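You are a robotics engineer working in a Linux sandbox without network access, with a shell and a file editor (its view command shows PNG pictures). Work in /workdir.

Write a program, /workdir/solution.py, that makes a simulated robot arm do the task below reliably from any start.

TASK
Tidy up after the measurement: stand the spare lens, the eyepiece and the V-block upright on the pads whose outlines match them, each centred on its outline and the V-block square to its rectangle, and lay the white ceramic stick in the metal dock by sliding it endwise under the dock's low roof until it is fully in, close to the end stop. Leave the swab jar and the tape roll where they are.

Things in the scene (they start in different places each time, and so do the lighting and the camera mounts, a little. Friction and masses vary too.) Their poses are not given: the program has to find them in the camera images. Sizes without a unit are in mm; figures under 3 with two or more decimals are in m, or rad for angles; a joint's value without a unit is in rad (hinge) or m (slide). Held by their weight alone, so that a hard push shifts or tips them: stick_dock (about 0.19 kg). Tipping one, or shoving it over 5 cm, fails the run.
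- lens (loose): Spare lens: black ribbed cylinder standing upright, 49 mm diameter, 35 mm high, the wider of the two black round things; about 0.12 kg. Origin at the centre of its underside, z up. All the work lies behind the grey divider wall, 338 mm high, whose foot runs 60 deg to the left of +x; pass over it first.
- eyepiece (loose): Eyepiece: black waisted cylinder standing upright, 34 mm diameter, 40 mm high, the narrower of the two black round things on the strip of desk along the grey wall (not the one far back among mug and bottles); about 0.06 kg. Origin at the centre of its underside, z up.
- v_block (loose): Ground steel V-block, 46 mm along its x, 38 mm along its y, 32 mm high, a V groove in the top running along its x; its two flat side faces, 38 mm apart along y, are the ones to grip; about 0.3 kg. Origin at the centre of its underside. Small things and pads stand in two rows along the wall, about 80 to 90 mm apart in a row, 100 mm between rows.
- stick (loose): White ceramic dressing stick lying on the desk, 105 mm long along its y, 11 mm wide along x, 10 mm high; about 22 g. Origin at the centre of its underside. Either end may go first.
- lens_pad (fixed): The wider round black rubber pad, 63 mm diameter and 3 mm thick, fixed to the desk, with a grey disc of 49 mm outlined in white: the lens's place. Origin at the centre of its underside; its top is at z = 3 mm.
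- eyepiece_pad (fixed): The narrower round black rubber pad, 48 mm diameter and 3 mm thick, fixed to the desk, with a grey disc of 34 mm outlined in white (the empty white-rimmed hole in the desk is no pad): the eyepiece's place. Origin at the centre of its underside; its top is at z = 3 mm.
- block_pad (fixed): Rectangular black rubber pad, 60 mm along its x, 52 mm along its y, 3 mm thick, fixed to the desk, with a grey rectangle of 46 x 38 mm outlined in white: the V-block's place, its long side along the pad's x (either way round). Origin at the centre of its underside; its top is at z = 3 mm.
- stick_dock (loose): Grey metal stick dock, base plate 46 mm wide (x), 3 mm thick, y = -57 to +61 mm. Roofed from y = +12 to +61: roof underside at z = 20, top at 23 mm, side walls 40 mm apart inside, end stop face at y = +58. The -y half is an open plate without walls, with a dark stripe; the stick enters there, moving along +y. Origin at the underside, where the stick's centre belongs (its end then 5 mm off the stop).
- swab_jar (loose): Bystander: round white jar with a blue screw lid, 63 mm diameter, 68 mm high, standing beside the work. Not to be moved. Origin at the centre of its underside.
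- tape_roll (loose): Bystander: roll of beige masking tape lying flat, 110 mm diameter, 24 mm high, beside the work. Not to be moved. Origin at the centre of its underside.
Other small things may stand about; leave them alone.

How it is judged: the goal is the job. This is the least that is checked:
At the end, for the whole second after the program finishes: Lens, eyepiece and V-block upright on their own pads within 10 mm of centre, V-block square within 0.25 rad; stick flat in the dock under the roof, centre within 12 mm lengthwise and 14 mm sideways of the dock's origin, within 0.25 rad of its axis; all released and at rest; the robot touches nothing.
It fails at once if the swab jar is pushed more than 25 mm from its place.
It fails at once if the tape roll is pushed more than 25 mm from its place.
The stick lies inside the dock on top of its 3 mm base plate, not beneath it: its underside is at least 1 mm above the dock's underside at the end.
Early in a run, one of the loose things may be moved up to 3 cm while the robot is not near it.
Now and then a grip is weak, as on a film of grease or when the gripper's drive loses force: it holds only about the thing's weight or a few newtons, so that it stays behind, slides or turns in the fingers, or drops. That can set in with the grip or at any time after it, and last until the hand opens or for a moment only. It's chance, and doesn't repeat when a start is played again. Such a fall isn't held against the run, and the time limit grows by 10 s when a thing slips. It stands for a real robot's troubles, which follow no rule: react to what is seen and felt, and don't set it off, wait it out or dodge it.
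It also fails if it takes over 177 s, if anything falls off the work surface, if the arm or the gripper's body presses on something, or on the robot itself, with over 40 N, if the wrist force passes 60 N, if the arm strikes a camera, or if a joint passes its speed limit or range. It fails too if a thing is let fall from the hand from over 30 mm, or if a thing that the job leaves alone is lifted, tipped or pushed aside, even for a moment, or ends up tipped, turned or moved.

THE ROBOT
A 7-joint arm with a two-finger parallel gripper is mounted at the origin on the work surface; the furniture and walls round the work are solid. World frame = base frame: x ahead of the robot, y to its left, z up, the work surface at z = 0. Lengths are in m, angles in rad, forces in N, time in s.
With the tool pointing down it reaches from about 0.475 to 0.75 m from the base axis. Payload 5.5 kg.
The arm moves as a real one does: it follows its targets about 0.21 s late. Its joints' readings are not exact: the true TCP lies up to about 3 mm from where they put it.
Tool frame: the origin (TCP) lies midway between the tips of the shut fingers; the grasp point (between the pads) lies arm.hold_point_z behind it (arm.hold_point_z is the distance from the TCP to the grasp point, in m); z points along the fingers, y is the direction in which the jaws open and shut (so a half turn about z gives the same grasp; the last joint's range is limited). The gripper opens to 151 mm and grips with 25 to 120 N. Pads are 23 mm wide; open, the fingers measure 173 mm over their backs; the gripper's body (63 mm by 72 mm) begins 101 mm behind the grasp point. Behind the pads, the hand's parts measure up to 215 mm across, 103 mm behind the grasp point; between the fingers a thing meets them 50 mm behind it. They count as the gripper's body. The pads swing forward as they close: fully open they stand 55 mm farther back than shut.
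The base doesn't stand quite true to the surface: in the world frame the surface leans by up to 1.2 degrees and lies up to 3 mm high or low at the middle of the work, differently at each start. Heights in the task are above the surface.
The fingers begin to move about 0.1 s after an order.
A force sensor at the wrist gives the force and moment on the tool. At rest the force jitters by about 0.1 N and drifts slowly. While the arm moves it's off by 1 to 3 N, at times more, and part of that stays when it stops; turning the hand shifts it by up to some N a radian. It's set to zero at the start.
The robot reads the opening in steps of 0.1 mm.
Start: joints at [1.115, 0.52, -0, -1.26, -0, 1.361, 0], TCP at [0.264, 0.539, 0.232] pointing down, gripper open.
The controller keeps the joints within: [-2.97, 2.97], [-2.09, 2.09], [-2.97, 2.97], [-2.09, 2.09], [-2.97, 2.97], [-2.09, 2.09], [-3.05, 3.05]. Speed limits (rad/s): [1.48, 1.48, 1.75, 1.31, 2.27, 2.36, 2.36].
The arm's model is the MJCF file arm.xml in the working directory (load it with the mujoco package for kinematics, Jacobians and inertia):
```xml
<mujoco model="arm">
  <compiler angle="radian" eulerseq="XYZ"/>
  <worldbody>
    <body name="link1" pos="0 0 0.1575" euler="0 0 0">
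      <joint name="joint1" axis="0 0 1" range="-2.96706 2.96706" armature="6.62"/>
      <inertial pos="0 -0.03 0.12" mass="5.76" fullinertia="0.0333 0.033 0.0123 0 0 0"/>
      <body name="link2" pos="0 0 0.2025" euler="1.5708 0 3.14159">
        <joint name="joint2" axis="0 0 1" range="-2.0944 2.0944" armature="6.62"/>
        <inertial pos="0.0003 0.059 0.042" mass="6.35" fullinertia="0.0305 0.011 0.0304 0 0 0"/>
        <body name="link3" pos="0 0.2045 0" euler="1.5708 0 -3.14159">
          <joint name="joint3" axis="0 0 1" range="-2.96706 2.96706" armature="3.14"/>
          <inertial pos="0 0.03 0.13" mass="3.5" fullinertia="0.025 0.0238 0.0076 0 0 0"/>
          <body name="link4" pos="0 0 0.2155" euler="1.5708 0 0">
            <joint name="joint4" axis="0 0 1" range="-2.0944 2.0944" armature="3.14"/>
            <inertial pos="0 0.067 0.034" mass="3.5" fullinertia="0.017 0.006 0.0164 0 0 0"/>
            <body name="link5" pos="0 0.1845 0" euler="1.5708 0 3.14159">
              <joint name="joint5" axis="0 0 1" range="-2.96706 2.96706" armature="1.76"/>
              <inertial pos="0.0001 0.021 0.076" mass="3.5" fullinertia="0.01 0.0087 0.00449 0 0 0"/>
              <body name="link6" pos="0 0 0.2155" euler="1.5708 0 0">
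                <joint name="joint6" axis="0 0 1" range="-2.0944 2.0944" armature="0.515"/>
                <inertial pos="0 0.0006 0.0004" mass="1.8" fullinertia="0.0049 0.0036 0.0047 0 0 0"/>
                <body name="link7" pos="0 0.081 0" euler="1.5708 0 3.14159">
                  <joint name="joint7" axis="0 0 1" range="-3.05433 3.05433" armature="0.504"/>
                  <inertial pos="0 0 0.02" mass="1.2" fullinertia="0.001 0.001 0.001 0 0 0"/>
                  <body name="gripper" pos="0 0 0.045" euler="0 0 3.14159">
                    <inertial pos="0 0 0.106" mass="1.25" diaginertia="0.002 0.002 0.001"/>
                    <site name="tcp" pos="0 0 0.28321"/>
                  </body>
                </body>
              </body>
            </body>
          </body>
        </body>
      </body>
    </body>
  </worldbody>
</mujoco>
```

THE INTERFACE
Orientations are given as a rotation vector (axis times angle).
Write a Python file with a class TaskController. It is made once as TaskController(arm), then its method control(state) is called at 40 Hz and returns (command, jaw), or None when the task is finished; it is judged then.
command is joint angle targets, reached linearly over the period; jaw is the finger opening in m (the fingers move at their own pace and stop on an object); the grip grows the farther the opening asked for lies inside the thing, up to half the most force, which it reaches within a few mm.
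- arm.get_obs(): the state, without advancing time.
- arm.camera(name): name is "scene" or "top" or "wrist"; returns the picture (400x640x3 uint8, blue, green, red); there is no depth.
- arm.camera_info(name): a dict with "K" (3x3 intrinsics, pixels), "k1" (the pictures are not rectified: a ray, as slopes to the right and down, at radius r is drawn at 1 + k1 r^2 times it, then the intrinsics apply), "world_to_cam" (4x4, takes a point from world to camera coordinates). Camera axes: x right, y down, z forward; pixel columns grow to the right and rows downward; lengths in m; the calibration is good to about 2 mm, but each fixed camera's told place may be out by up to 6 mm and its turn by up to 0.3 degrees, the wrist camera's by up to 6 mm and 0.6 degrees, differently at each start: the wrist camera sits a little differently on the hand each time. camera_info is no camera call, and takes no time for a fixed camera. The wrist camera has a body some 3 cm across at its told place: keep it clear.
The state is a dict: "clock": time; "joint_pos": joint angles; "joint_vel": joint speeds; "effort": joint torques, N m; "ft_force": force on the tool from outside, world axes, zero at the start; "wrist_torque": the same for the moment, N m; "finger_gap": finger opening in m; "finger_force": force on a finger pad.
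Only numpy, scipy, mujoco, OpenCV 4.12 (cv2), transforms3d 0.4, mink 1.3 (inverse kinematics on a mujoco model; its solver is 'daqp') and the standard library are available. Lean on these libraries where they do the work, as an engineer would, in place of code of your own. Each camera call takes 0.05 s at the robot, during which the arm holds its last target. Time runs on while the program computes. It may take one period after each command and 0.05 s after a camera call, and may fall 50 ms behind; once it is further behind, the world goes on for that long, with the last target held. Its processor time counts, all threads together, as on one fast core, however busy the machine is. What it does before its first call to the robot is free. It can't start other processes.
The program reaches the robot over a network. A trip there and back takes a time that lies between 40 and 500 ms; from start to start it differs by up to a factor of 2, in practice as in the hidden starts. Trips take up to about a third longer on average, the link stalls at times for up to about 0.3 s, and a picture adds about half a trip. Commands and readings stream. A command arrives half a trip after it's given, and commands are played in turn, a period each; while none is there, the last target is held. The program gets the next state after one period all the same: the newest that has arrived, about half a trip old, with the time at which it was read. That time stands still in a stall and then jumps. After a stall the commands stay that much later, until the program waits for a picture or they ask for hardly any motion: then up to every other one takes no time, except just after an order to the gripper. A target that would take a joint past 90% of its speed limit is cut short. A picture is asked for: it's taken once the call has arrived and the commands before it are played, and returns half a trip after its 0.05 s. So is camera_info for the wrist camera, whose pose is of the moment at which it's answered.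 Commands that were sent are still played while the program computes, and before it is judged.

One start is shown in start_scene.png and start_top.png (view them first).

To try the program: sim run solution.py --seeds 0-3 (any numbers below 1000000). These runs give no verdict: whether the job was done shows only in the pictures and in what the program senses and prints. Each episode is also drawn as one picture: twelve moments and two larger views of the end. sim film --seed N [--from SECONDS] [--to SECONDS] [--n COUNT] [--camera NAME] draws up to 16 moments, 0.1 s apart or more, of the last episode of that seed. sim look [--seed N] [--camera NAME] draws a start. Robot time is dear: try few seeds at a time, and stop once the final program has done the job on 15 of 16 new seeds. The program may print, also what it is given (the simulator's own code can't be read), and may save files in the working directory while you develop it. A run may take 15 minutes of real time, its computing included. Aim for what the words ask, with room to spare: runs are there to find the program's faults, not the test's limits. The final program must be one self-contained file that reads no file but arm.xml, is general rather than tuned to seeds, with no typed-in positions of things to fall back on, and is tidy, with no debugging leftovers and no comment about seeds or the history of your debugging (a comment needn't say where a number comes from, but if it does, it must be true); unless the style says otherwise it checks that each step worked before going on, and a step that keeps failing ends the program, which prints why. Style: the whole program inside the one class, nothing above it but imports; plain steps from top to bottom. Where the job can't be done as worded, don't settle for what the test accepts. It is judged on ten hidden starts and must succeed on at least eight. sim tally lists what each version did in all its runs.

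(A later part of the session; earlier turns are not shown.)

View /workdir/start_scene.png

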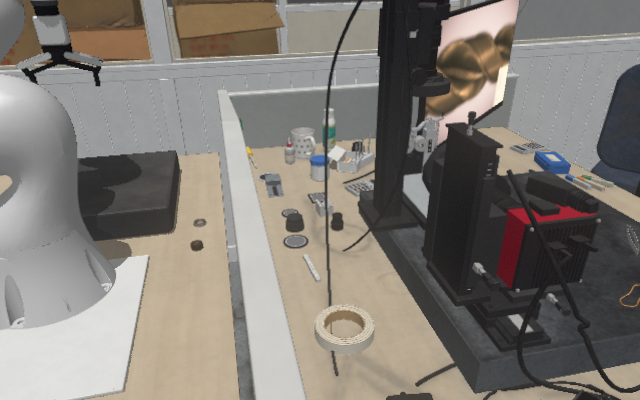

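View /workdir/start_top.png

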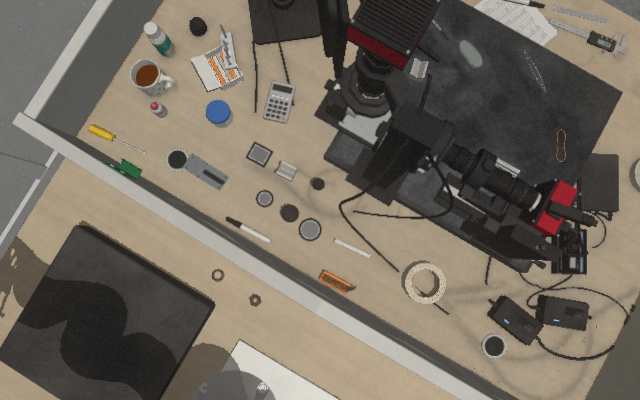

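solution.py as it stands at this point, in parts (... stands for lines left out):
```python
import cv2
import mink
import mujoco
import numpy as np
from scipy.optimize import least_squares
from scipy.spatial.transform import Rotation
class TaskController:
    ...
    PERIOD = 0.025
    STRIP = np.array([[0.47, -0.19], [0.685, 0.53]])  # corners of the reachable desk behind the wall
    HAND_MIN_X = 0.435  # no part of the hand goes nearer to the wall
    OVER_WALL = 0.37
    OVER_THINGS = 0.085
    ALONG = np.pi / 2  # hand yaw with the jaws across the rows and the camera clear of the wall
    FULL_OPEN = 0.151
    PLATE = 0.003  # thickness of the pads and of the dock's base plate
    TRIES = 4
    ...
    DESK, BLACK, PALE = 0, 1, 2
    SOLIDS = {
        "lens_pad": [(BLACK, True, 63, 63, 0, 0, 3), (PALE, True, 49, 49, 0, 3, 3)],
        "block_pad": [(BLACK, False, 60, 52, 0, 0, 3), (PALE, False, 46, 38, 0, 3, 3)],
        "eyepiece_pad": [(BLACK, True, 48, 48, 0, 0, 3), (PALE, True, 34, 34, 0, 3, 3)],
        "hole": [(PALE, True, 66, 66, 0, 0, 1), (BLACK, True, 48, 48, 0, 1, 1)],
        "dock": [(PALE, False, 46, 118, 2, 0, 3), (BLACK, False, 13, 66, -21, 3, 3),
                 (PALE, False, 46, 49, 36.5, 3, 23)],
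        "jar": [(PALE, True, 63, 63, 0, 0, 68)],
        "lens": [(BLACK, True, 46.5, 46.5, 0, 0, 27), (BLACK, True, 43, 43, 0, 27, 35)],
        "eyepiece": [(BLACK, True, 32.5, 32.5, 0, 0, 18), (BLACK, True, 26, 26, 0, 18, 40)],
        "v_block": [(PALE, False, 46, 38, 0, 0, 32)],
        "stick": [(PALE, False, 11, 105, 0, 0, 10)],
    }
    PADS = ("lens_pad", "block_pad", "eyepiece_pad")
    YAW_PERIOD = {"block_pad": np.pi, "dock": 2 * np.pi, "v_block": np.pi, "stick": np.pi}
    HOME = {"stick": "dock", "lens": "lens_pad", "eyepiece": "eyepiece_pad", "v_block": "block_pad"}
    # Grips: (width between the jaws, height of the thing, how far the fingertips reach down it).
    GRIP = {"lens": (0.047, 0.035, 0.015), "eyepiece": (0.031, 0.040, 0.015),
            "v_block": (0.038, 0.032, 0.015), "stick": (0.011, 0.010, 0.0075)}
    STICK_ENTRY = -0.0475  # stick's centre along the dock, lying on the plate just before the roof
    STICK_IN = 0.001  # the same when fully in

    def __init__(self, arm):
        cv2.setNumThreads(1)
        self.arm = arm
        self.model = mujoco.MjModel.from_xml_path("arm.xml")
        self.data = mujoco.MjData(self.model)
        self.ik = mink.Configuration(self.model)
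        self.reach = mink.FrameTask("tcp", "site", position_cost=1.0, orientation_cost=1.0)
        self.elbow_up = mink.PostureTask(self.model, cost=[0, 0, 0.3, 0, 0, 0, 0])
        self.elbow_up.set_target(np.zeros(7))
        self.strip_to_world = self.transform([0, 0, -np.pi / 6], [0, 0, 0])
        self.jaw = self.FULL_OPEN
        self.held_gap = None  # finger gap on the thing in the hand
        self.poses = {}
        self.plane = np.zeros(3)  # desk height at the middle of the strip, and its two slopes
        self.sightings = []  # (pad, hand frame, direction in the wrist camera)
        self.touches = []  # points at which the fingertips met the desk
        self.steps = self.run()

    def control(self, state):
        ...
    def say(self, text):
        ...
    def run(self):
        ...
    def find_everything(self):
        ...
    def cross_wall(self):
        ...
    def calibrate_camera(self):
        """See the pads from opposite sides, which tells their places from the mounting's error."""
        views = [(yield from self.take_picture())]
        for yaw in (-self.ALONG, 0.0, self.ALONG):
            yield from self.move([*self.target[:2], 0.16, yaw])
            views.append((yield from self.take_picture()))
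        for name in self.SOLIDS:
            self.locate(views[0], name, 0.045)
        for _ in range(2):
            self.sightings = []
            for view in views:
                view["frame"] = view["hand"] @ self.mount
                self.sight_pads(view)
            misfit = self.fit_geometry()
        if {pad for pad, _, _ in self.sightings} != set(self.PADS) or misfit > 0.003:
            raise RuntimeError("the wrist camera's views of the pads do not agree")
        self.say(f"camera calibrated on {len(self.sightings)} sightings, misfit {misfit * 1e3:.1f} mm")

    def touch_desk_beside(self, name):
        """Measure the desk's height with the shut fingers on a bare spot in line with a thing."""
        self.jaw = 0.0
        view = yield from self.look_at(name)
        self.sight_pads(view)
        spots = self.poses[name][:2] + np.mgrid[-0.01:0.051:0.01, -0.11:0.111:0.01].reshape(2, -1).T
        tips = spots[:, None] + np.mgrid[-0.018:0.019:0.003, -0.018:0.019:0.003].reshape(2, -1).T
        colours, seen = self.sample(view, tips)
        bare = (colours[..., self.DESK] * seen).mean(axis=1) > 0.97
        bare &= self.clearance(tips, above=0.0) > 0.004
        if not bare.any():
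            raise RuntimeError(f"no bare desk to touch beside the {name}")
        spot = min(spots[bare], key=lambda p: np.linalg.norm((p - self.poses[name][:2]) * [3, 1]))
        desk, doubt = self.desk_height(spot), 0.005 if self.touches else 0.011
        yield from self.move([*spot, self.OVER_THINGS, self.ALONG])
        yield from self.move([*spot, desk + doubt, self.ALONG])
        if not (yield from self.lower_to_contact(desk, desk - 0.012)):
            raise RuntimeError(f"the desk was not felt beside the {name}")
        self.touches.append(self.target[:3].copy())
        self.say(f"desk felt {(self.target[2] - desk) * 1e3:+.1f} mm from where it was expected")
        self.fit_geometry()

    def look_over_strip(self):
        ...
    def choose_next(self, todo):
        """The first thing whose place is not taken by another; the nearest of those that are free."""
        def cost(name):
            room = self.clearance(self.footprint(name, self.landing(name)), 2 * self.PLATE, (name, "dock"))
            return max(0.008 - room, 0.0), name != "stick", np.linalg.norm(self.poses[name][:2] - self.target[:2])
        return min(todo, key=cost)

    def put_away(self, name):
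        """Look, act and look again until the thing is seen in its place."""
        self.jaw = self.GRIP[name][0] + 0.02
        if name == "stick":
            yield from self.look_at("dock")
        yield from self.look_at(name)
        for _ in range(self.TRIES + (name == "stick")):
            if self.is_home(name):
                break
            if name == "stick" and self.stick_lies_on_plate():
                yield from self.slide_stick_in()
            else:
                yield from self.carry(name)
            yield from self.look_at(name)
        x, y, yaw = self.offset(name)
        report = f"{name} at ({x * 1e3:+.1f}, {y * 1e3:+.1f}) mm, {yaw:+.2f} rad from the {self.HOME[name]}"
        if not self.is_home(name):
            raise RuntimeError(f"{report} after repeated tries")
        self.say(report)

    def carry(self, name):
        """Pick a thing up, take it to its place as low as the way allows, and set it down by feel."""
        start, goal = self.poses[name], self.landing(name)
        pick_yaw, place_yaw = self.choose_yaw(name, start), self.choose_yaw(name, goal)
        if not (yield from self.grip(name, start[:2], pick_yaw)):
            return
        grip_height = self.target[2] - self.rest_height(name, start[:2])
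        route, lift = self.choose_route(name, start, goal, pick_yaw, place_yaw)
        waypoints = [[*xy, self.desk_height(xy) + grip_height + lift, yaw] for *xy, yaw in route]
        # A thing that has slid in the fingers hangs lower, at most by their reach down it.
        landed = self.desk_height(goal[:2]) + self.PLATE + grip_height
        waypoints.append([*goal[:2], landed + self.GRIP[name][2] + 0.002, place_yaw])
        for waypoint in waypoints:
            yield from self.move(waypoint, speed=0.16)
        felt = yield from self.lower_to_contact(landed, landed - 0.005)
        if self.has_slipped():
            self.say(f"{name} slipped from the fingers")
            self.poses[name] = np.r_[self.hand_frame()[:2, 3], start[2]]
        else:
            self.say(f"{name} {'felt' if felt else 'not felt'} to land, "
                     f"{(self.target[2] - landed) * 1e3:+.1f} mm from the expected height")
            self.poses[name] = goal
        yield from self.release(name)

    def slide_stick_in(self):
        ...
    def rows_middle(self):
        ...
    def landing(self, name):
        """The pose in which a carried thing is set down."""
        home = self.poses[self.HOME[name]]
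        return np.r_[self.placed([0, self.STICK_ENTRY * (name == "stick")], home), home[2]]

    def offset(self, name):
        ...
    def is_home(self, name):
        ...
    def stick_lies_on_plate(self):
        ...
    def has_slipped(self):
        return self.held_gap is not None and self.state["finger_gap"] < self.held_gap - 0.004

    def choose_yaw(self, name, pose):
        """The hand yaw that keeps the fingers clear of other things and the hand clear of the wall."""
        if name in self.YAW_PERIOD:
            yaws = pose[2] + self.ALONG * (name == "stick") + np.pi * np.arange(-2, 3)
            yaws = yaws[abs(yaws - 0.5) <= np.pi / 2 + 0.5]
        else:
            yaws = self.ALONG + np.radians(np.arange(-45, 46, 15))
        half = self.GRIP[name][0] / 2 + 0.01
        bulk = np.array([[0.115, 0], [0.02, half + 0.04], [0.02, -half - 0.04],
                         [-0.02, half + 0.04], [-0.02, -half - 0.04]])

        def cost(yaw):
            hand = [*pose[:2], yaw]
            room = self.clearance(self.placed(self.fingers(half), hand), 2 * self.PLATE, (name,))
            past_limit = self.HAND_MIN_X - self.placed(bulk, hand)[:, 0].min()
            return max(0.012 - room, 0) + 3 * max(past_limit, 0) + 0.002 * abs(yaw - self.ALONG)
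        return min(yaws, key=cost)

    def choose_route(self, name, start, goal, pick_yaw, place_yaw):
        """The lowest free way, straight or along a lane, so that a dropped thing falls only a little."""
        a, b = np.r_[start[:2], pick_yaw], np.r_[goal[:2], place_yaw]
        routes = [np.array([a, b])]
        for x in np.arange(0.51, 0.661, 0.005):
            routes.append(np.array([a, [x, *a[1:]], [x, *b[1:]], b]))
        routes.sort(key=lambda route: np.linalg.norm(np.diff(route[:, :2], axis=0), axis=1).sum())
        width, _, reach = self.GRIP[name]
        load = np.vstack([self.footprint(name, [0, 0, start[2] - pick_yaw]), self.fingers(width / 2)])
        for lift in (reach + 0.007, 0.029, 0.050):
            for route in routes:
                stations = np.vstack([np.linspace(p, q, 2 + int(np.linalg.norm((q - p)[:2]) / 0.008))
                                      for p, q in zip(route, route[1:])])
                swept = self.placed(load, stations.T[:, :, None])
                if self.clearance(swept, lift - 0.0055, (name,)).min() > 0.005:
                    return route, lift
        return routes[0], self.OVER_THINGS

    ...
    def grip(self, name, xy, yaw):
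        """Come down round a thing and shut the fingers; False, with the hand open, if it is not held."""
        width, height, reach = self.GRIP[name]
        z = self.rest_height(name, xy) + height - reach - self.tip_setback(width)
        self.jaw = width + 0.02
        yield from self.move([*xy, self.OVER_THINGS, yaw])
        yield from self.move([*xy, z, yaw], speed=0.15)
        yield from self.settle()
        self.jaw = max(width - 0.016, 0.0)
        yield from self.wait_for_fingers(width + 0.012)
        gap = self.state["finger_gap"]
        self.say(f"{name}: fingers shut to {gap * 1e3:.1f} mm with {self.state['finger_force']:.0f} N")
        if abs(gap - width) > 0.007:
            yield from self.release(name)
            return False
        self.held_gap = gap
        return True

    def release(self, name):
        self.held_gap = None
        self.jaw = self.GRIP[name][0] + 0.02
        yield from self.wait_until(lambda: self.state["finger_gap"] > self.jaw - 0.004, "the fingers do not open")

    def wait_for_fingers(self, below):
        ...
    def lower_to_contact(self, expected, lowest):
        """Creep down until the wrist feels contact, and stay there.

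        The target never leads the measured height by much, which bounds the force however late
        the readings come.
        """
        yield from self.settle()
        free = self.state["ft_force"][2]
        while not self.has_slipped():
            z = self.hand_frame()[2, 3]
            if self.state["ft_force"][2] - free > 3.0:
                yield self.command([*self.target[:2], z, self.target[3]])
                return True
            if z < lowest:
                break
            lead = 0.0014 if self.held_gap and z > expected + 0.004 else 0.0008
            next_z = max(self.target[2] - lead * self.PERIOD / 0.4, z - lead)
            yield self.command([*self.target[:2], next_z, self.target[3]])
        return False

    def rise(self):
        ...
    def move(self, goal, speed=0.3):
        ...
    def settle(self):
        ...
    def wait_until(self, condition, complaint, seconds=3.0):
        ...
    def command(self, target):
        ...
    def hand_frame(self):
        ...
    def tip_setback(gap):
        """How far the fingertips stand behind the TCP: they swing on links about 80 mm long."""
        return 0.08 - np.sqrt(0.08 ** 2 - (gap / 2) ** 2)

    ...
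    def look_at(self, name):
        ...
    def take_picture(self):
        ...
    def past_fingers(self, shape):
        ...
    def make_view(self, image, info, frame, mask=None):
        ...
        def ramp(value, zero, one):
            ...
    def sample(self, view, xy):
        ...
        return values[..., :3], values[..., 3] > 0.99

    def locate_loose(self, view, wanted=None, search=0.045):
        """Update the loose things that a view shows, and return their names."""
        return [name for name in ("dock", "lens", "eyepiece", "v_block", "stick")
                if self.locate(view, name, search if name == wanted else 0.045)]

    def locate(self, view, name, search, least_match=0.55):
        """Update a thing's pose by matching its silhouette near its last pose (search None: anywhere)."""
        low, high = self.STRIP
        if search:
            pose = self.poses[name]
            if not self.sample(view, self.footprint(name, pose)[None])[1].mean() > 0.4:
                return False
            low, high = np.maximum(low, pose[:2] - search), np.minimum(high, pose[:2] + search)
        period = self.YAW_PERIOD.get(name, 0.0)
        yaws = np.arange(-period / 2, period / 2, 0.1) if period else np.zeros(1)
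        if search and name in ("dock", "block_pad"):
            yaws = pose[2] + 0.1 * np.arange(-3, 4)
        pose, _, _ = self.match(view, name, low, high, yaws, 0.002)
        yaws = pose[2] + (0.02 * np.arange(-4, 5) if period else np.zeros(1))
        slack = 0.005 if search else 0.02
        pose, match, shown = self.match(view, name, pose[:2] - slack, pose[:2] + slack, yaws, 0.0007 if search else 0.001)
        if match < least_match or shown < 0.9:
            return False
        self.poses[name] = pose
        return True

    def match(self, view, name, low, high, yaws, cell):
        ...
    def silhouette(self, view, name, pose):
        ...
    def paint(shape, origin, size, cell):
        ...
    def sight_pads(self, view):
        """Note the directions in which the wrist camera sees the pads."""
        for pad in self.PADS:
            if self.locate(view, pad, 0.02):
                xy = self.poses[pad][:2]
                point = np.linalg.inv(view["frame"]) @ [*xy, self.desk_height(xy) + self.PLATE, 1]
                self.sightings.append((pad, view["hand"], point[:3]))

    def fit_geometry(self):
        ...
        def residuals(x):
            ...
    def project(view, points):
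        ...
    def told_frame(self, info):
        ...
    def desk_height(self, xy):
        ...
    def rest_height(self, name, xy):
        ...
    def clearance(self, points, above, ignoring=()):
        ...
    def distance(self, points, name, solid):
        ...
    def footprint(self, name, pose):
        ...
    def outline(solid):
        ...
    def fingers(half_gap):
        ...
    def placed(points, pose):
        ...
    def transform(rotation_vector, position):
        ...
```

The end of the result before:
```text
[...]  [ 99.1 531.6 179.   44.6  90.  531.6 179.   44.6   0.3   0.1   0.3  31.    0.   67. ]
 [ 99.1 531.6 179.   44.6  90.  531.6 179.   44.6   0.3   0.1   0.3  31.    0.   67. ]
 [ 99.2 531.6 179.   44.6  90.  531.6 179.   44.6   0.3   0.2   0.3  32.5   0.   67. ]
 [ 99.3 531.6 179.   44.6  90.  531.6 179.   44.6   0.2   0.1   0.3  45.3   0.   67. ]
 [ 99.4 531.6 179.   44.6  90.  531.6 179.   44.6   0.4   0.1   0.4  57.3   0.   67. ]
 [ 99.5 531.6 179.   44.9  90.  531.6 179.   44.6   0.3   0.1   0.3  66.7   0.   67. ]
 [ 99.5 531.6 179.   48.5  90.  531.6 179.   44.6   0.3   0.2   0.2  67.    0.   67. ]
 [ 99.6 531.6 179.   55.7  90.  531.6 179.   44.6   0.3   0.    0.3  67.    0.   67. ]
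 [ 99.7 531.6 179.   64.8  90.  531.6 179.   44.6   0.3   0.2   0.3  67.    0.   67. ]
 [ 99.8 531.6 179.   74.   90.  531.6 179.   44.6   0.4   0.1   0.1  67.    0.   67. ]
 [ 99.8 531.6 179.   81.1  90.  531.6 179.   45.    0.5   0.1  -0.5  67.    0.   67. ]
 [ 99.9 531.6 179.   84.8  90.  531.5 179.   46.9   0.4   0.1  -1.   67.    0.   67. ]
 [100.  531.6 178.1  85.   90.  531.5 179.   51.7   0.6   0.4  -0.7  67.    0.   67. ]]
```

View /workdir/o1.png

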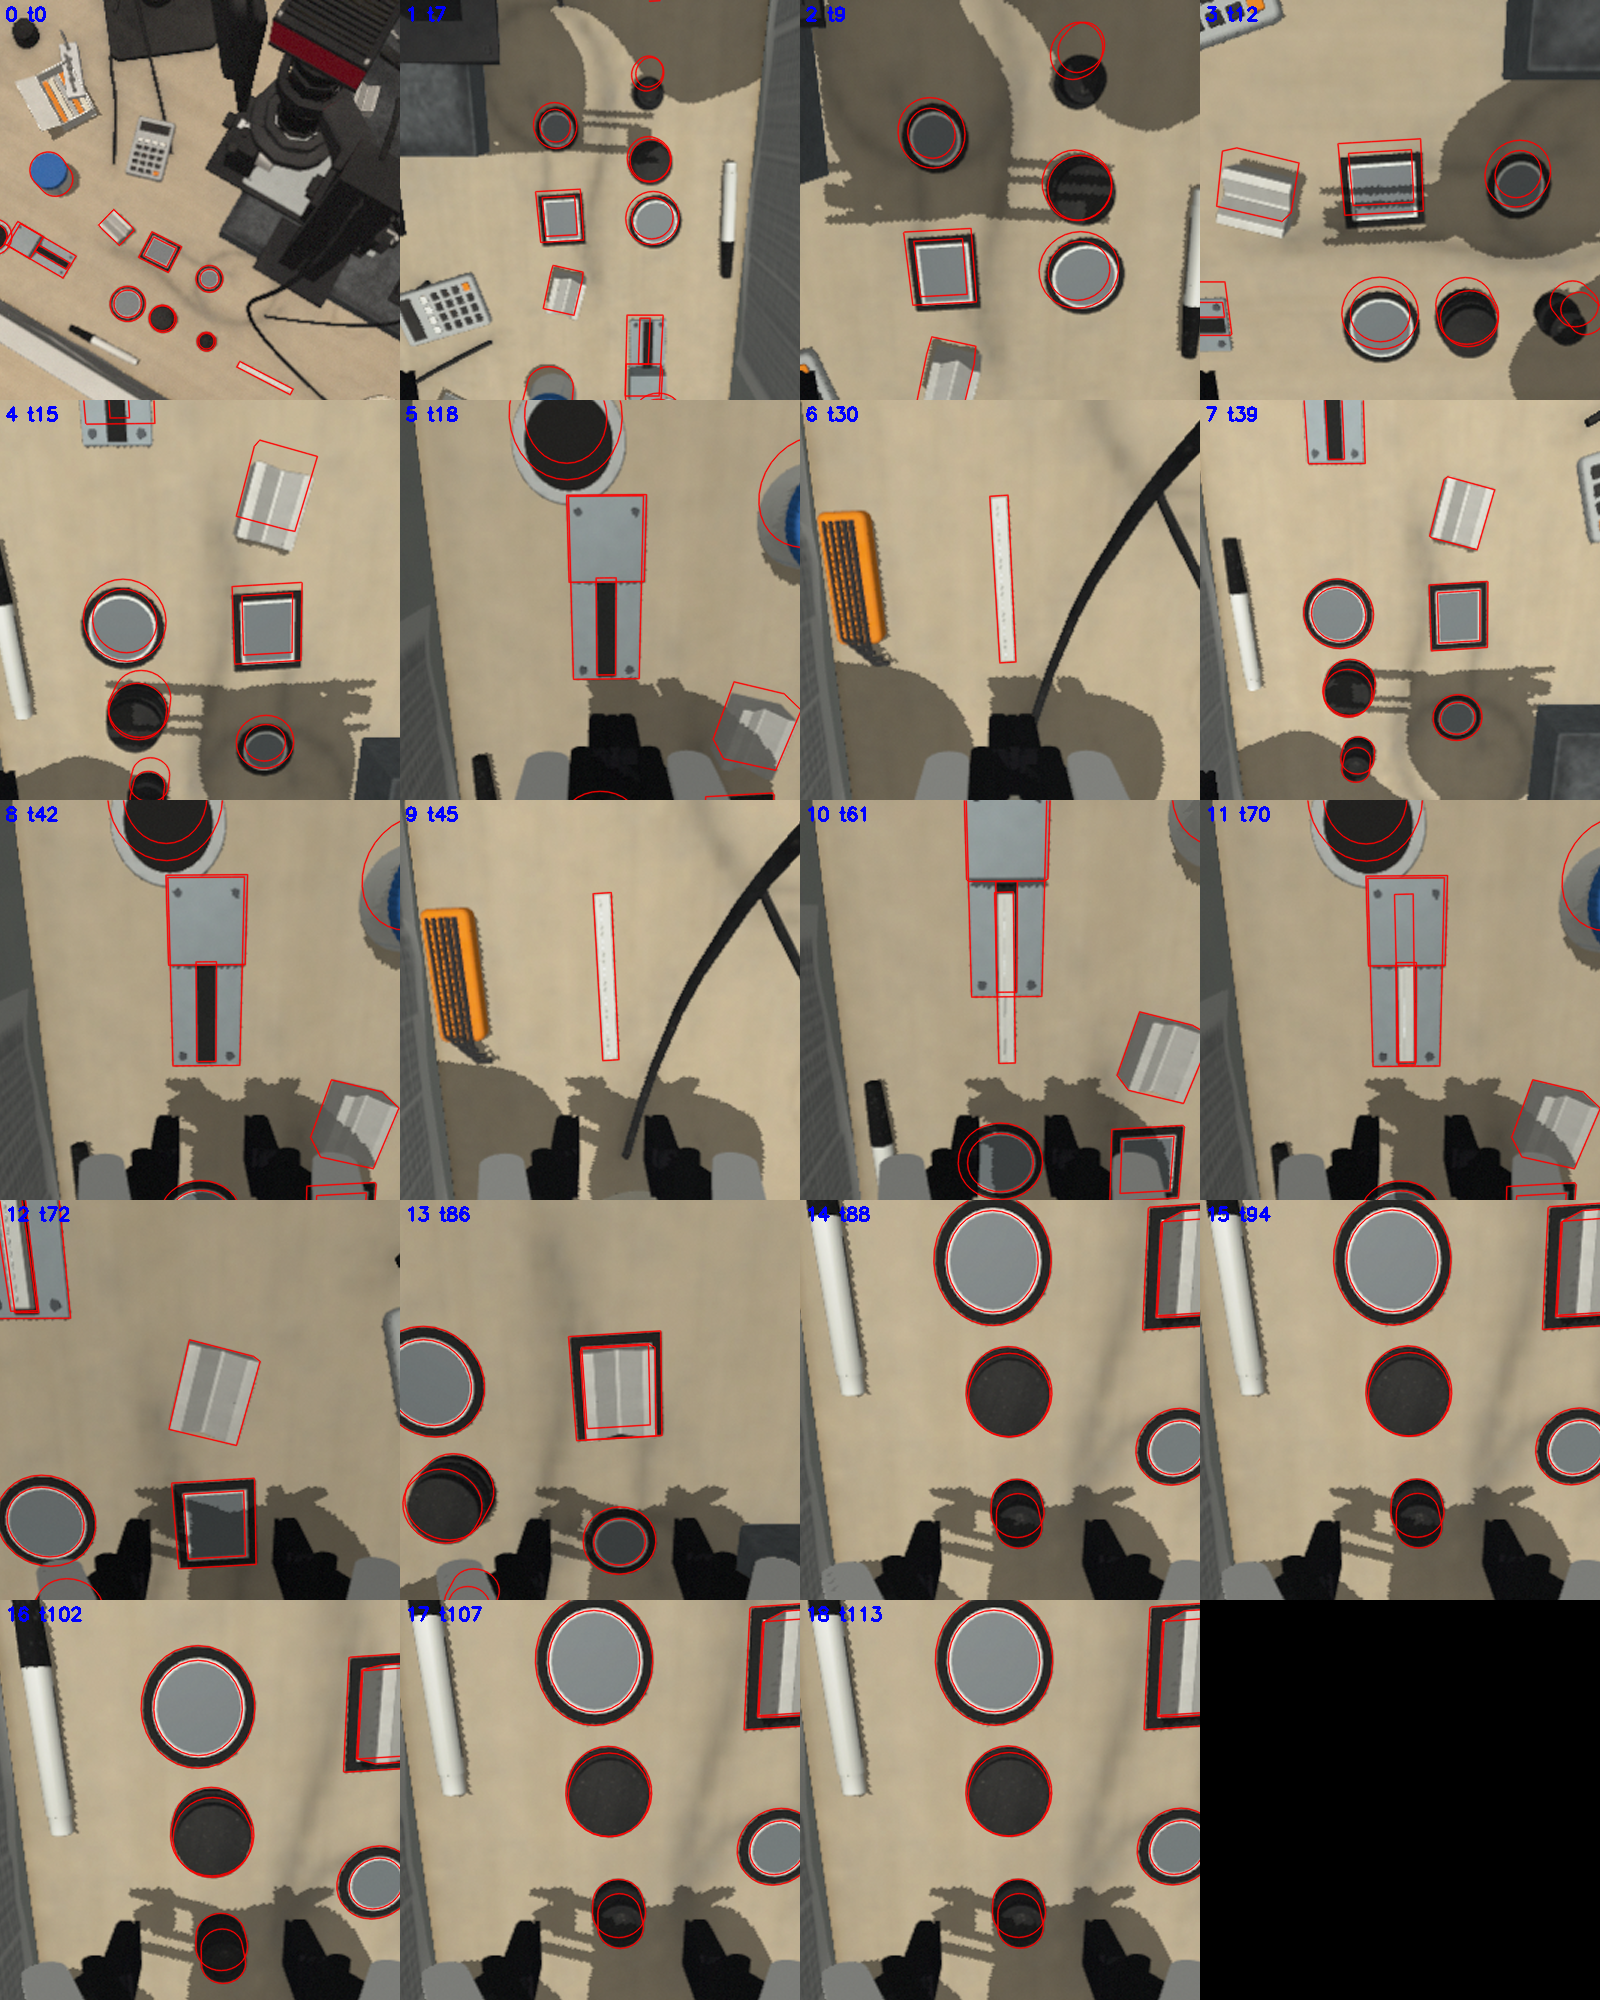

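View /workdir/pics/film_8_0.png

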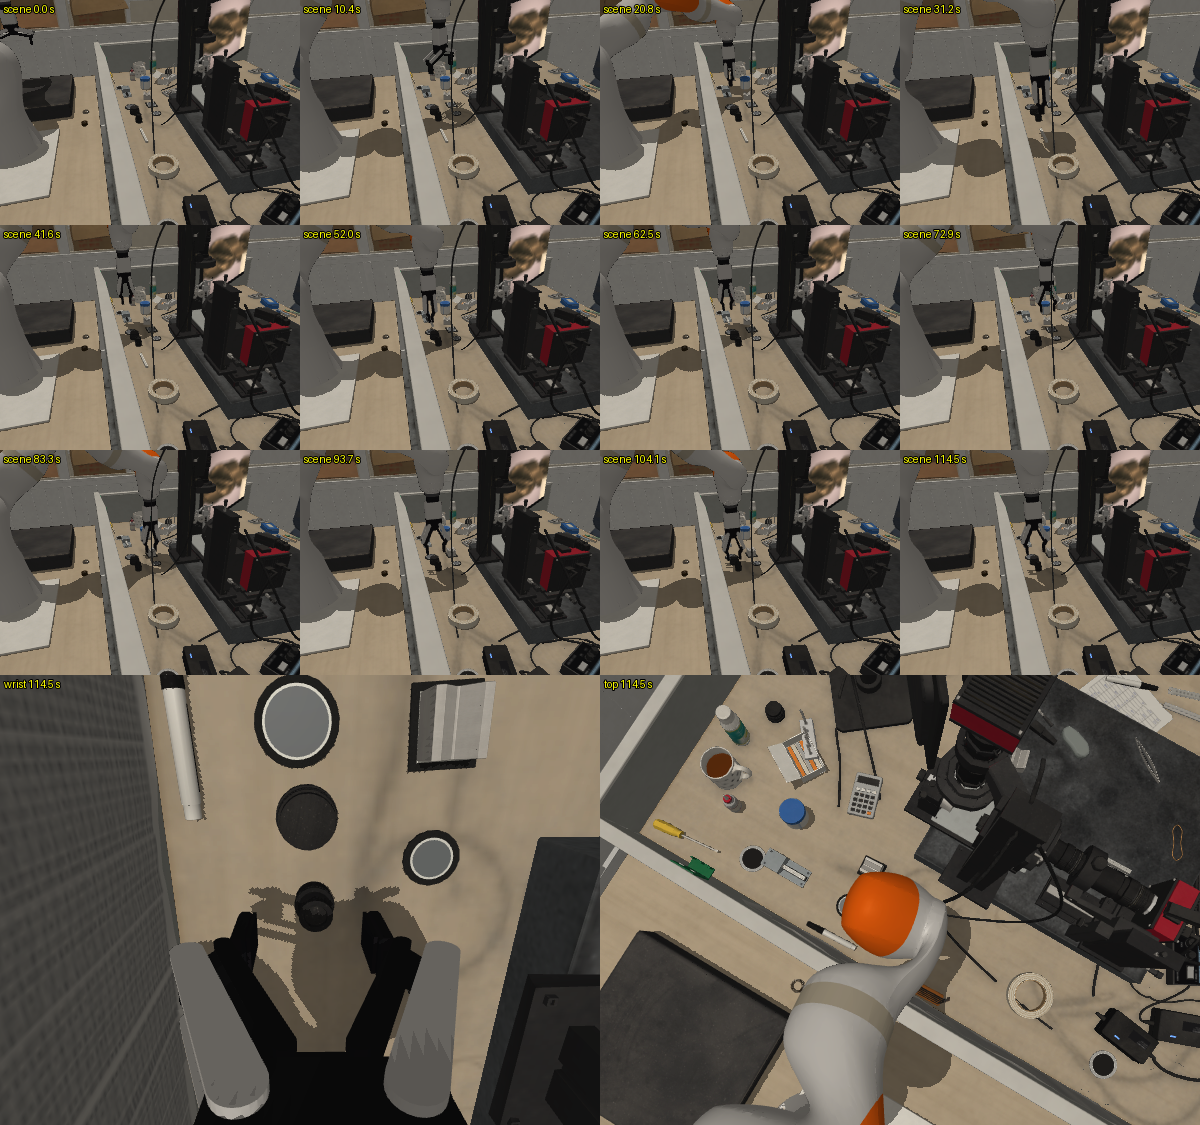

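```bash
cd /workdir; python - <<'E'
s=open('solution.py').read()
def rep(a,b):
    global s
    assert s.count(a)==1,a
    s=s.replace(a,b)
rep('"lens": (0.047, 0.035, 0.015), "eyepiece": (0.031','"lens": (0.043, 0.035, 0.015), "eyepiece": (0.026')
rep('''        self.held_gap = None  # finger gap on the thing in the hand
''','''        self.holding = False
''')
rep('''        return self.held_gap is not None and self.state["finger_gap"] < self.held_gap - 0.004
''','''        return self.holding and self.fingers_empty()

    def fingers_empty(self):
        return self.state["finger_gap"] < self.jaw + 0.0005 and self.state["finger_force"] < 1.0
''')
rep('''        self.jaw = max(width - 0.016, 0.0)
''','''        self.jaw = width - self.SQUEEZE
''')
rep('''        if abs(gap - width) > 0.007:
            yield from self.release(name)
            return False
        self.held_gap = gap
        return True
''','''        self.holding = not self.fingers_empty() and gap < width + 0.009
        if not self.holding:
            yield from self.release(name)
        return self.holding
''')
rep('''        self.held_gap = None
        self.jaw = self.GRIP[name][0] + 0.02
''','''        self.holding = False
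        self.jaw = self.GRIP[name][0] + self.JAW_ROOM
''')
rep('self.jaw = width + 0.02','self.jaw = width + self.JAW_ROOM')
rep('self.jaw = self.GRIP[name][0] + 0.02\n','self.jaw = self.GRIP[name][0] + self.JAW_ROOM\n')
rep('half = self.GRIP[name][0] / 2 + 0.01','half = (self.GRIP[name][0] + self.JAW_ROOM) / 2')
rep('    STICK_ENTRY','    JAW_ROOM, SQUEEZE = 0.02, 0.004  # the jaws\' opening beyond that width, and short of it\n    STICK_ENTRY') if False else None
s=s.replace('    STICK_ENTRY =','    JAW_ROOM, SQUEEZE = 0.02, 0.004  # the opening asked for beyond that width, and short of it\n    STICK_ENTRY =')
rep('if self.held_gap and','if self.holding and')
rep('''they swing on links about 80 mm long."""
        return 0.08 - np.sqrt(0.08 ** 2 - (gap / 2) ** 2)''','''they swing on links, slightly splayed when shut."""
        link, splay = 0.093, 0.009
        return np.sqrt(link ** 2 - splay ** 2) - np.sqrt(link ** 2 - (splay + gap / 2) ** 2)''')
rep('''        for name in self.SOLIDS:
            self.locate(views[0], name, 0.045)
''','''        rough = {name: pose.copy() for name, pose in self.poses.items()}
''')
rep('''        self.say(f"camera calibrated''','''        shift = np.mean([self.poses[pad][:2] - rough[pad][:2] for pad in self.PADS], axis=0)
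        for name in rough.keys() - self.PADS:
            self.poses[name][:2] += shift
        self.say(f"camera calibrated''')
rep('self.locate(view, pad, 0.02)','self.locate(view, pad, 0.03)')
rep('least_match=0.55','least_match=0.4')
rep('0.005 if self.touches','0.006 if self.touches')
rep('STICK_IN = 0.001 ','STICK_IN = 0.0015 ')
rep('''        """The first thing whose place is not taken by another; the nearest of those that are free."""''','''        """A thing whose place is free; of those, the nearest one with the lowest way there."""''')
rep('''            return max(0.008 - room, 0.0), name != "stick", np.linalg.norm(self.poses[name][:2] - self.target[:2])
''','''            _, lift = self.choose_route(name)
            return max(0.008 - room, 0.0), lift > 0.03, np.linalg.norm(self.poses[name][:2] - self.target[:2])
''')
rep('''        start, goal = self.poses[name], self.landing(name)
        pick_yaw, place_yaw = self.choose_yaw(name, start), self.choose_yaw(name, goal)
        if not (yield from self.grip(name, start[:2], pick_yaw)):
            return
''','''        start, goal = self.poses[name], self.landing(name)
        route, lift = self.choose_route(name)
        pick_yaw, place_yaw = route[0, 2], route[-1, 2]
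        if not (yield from self.grip(name, start[:2], pick_yaw)):
            return
''')
rep('''        route, lift = self.choose_route(name, start, goal, pick_yaw, place_yaw)
''','')
rep('''(self, name, start, goal, pick_yaw, place_yaw):''','(self, name):')
rep('''        a, b = np.r_[start[:2], pick_yaw], np.r_[goal[:2], place_yaw]
''','''        start, goal = self.poses[name], self.landing(name)
        a, b = (np.r_[pose[:2], self.choose_yaw(name, pose)] for pose in (start, goal))
''')
rep('''        width, _, reach = self.GRIP[name]
        load = np.vstack([self.footprint(name, [0, 0, start[2] - pick_yaw]), self.fingers(width / 2)])
''','''        width, height, reach = self.GRIP[name]
        load = ((self.footprint(name, [0, 0, start[2] - a[2]])[::2], 0.0), (self.fingers(width / 2), height - reach))
''')
rep('''                swept = self.placed(load, stations.T[:, :, None])
                if self.clearance(swept, lift - 0.0055, (name,)).min() > 0.005:
''','''                if all(self.clearance(self.placed(points, stations.T[:, :, None]), lift + z - 0.0055,
                                      (name,)).min() > 0.004 for points, z in load):
''')
rep('''        waypoints = [[''','''        self.say(f"carrying the {name} {lift * 1e3:.0f} mm above the desk")
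        waypoints = [[''')
open('solution.py','w').write(s)
E
cat solution.py devtail.py > dev.py; time sim run dev.py --seeds 0-2
```

```text
seed 0: ran (135.97 s, 4.34 s of it while the program computed)
  peaks (forces smoothed over 0.04 s; joint_speed as a share of its limit): {'wrist_N': 24.48, 'joint_speed': 0.65}
  printed:
      14.8 s  camera calibrated on 12 sightings, misfit 0.1 mm
      24.7 s  desk felt +3.4 mm from where it was expected
      36.3 s  desk felt -0.6 mm from where it was expected
      44.8 s  lens: fingers shut to 40.4 mm with 48 N
      44.8 s  carrying the lens 22 mm above the desk
      53.1 s  lens felt to land, +0.7 mm from the expected height
      56.0 s  lens at (+0.2, +3.8) mm, +0.00 rad from the lens_pad
      60.8 s  eyepiece: fingers shut to 24.1 mm with 60 N
      60.8 s  carrying the eyepiece 22 mm above the desk
      69.5 s  eyepiece felt to land, +1.2 mm from the expected height
      72.2 s  eyepiece at (-0.8, +2.4) mm, +0.00 rad from the eyepiece_pad
      81.8 s  stick: fingers shut to 8.0 mm with 31 N
      81.8 s  carrying the stick 14 mm above the desk
      92.4 s  stick felt to land, +0.1 mm from the expected height
      98.6 s  stick: fingers shut to 7.8 mm with 30 N
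     104.0 s  stick at (-0.1, -0.5) mm, +0.01 rad from the dock
     109.2 s  v_block: fingers shut to 35.6 mm with 54 N
     109.2 s  carrying the v_block 22 mm above the desk
     117.4 s  v_block felt to land, +0.6 mm from the expected height
     120.2 s  v_block at (-0.7, +0.0) mm, +0.00 rad from the block_pad
     124.9 s  lens at (+0.3, +4.1) mm, +0.00 rad from the lens_pad
     129.7 s  lens at (+0.3, +4.2) mm, +0.00 rad from the lens_pad
     134.4 s  lens at (+0.3, +4.2) mm, +0.00 rad from the lens_pad
     134.4 s  stopped: things do not stay in their places
    d/r225043_1393.pkl
seed 1: ran (46.24 s, 2.63 s of it while the program computed)
  peaks (forces smoothed over 0.04 s; joint_speed as a share of its limit): {'wrist_N': 18.12, 'joint_speed': 0.65}
  printed:
      14.5 s  camera calibrated on 7 sightings, misfit 0.2 mm
      25.9 s  desk felt +0.3 mm from where it was expected
      35.5 s  desk felt +2.3 mm from where it was expected
      41.0 s  lens is not where it was expected
      42.9 s  lens is not where it was expected
      44.8 s  lens is not where it was expected
      44.8 s  stopped: the lens cannot be found standing on the desk
    d/r224962_1394.pkl
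seed 2: ran (123.2 s, 3.65 s of it while the program computed)
  peaks (forces smoothed over 0.04 s; joint_speed as a share of its limit): {'wrist_N': 18.76, 'joint_speed': 0.65}
  printed:
      14.4 s  camera calibrated on 12 sightings, misfit 0.1 mm
      24.2 s  desk felt +2.9 mm from where it was expected
      35.2 s  desk felt -0.4 mm from where it was expected
      43.4 s  eyepiece: fingers shut to 24.7 mm with 61 N
      43.4 s  carrying the eyepiece 22 mm above the desk
      52.3 s  eyepiece felt to land, +0.3 mm from the expected height
      55.0 s  eyepiece at (+0.2, +2.7) mm, +0.00 rad from the eyepiece_pad
      60.0 s  v_block: fingers shut to 35.6 mm with 54 N
      60.0 s  carrying the v_block 22 mm above the desk
      67.8 s  v_block felt to land, +0.5 mm from the expected height
      70.6 s  v_block at (-0.4, +0.7) mm, -0.00 rad from the block_pad
      75.8 s  lens: fingers shut to 40.4 mm with 47 N
      75.8 s  carrying the lens 22 mm above the desk
      84.9 s  lens felt to land, +0.6 mm from the expected height
      87.6 s  lens at (+0.4, +3.6) mm, +0.00 rad from the lens_pad
      96.2 s  stick: fingers shut to 7.8 mm with 30 N
      96.2 s  carrying the stick 14 mm above the desk
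     107.4 s  stick felt to land, +0.4 mm from the expected height
     113.3 s  stick: fingers shut to 7.8 mm with 30 N
     118.6 s  stick at (+1.0, -0.5) mm, -0.03 rad from the dock
     121.5 s  done: everything is in its place
    d/r225045_1395.pkl
seed 0 drawn, picture: /workdir/pics/film_11_0.png
seed 1 drawn, picture: /workdir/pics/film_11_1.png
seed 2 drawn, picture: /workdir/pics/film_11_2.png
3 run

real	2m8.497s
user	0m0.023s
sys	0m0.008s
```

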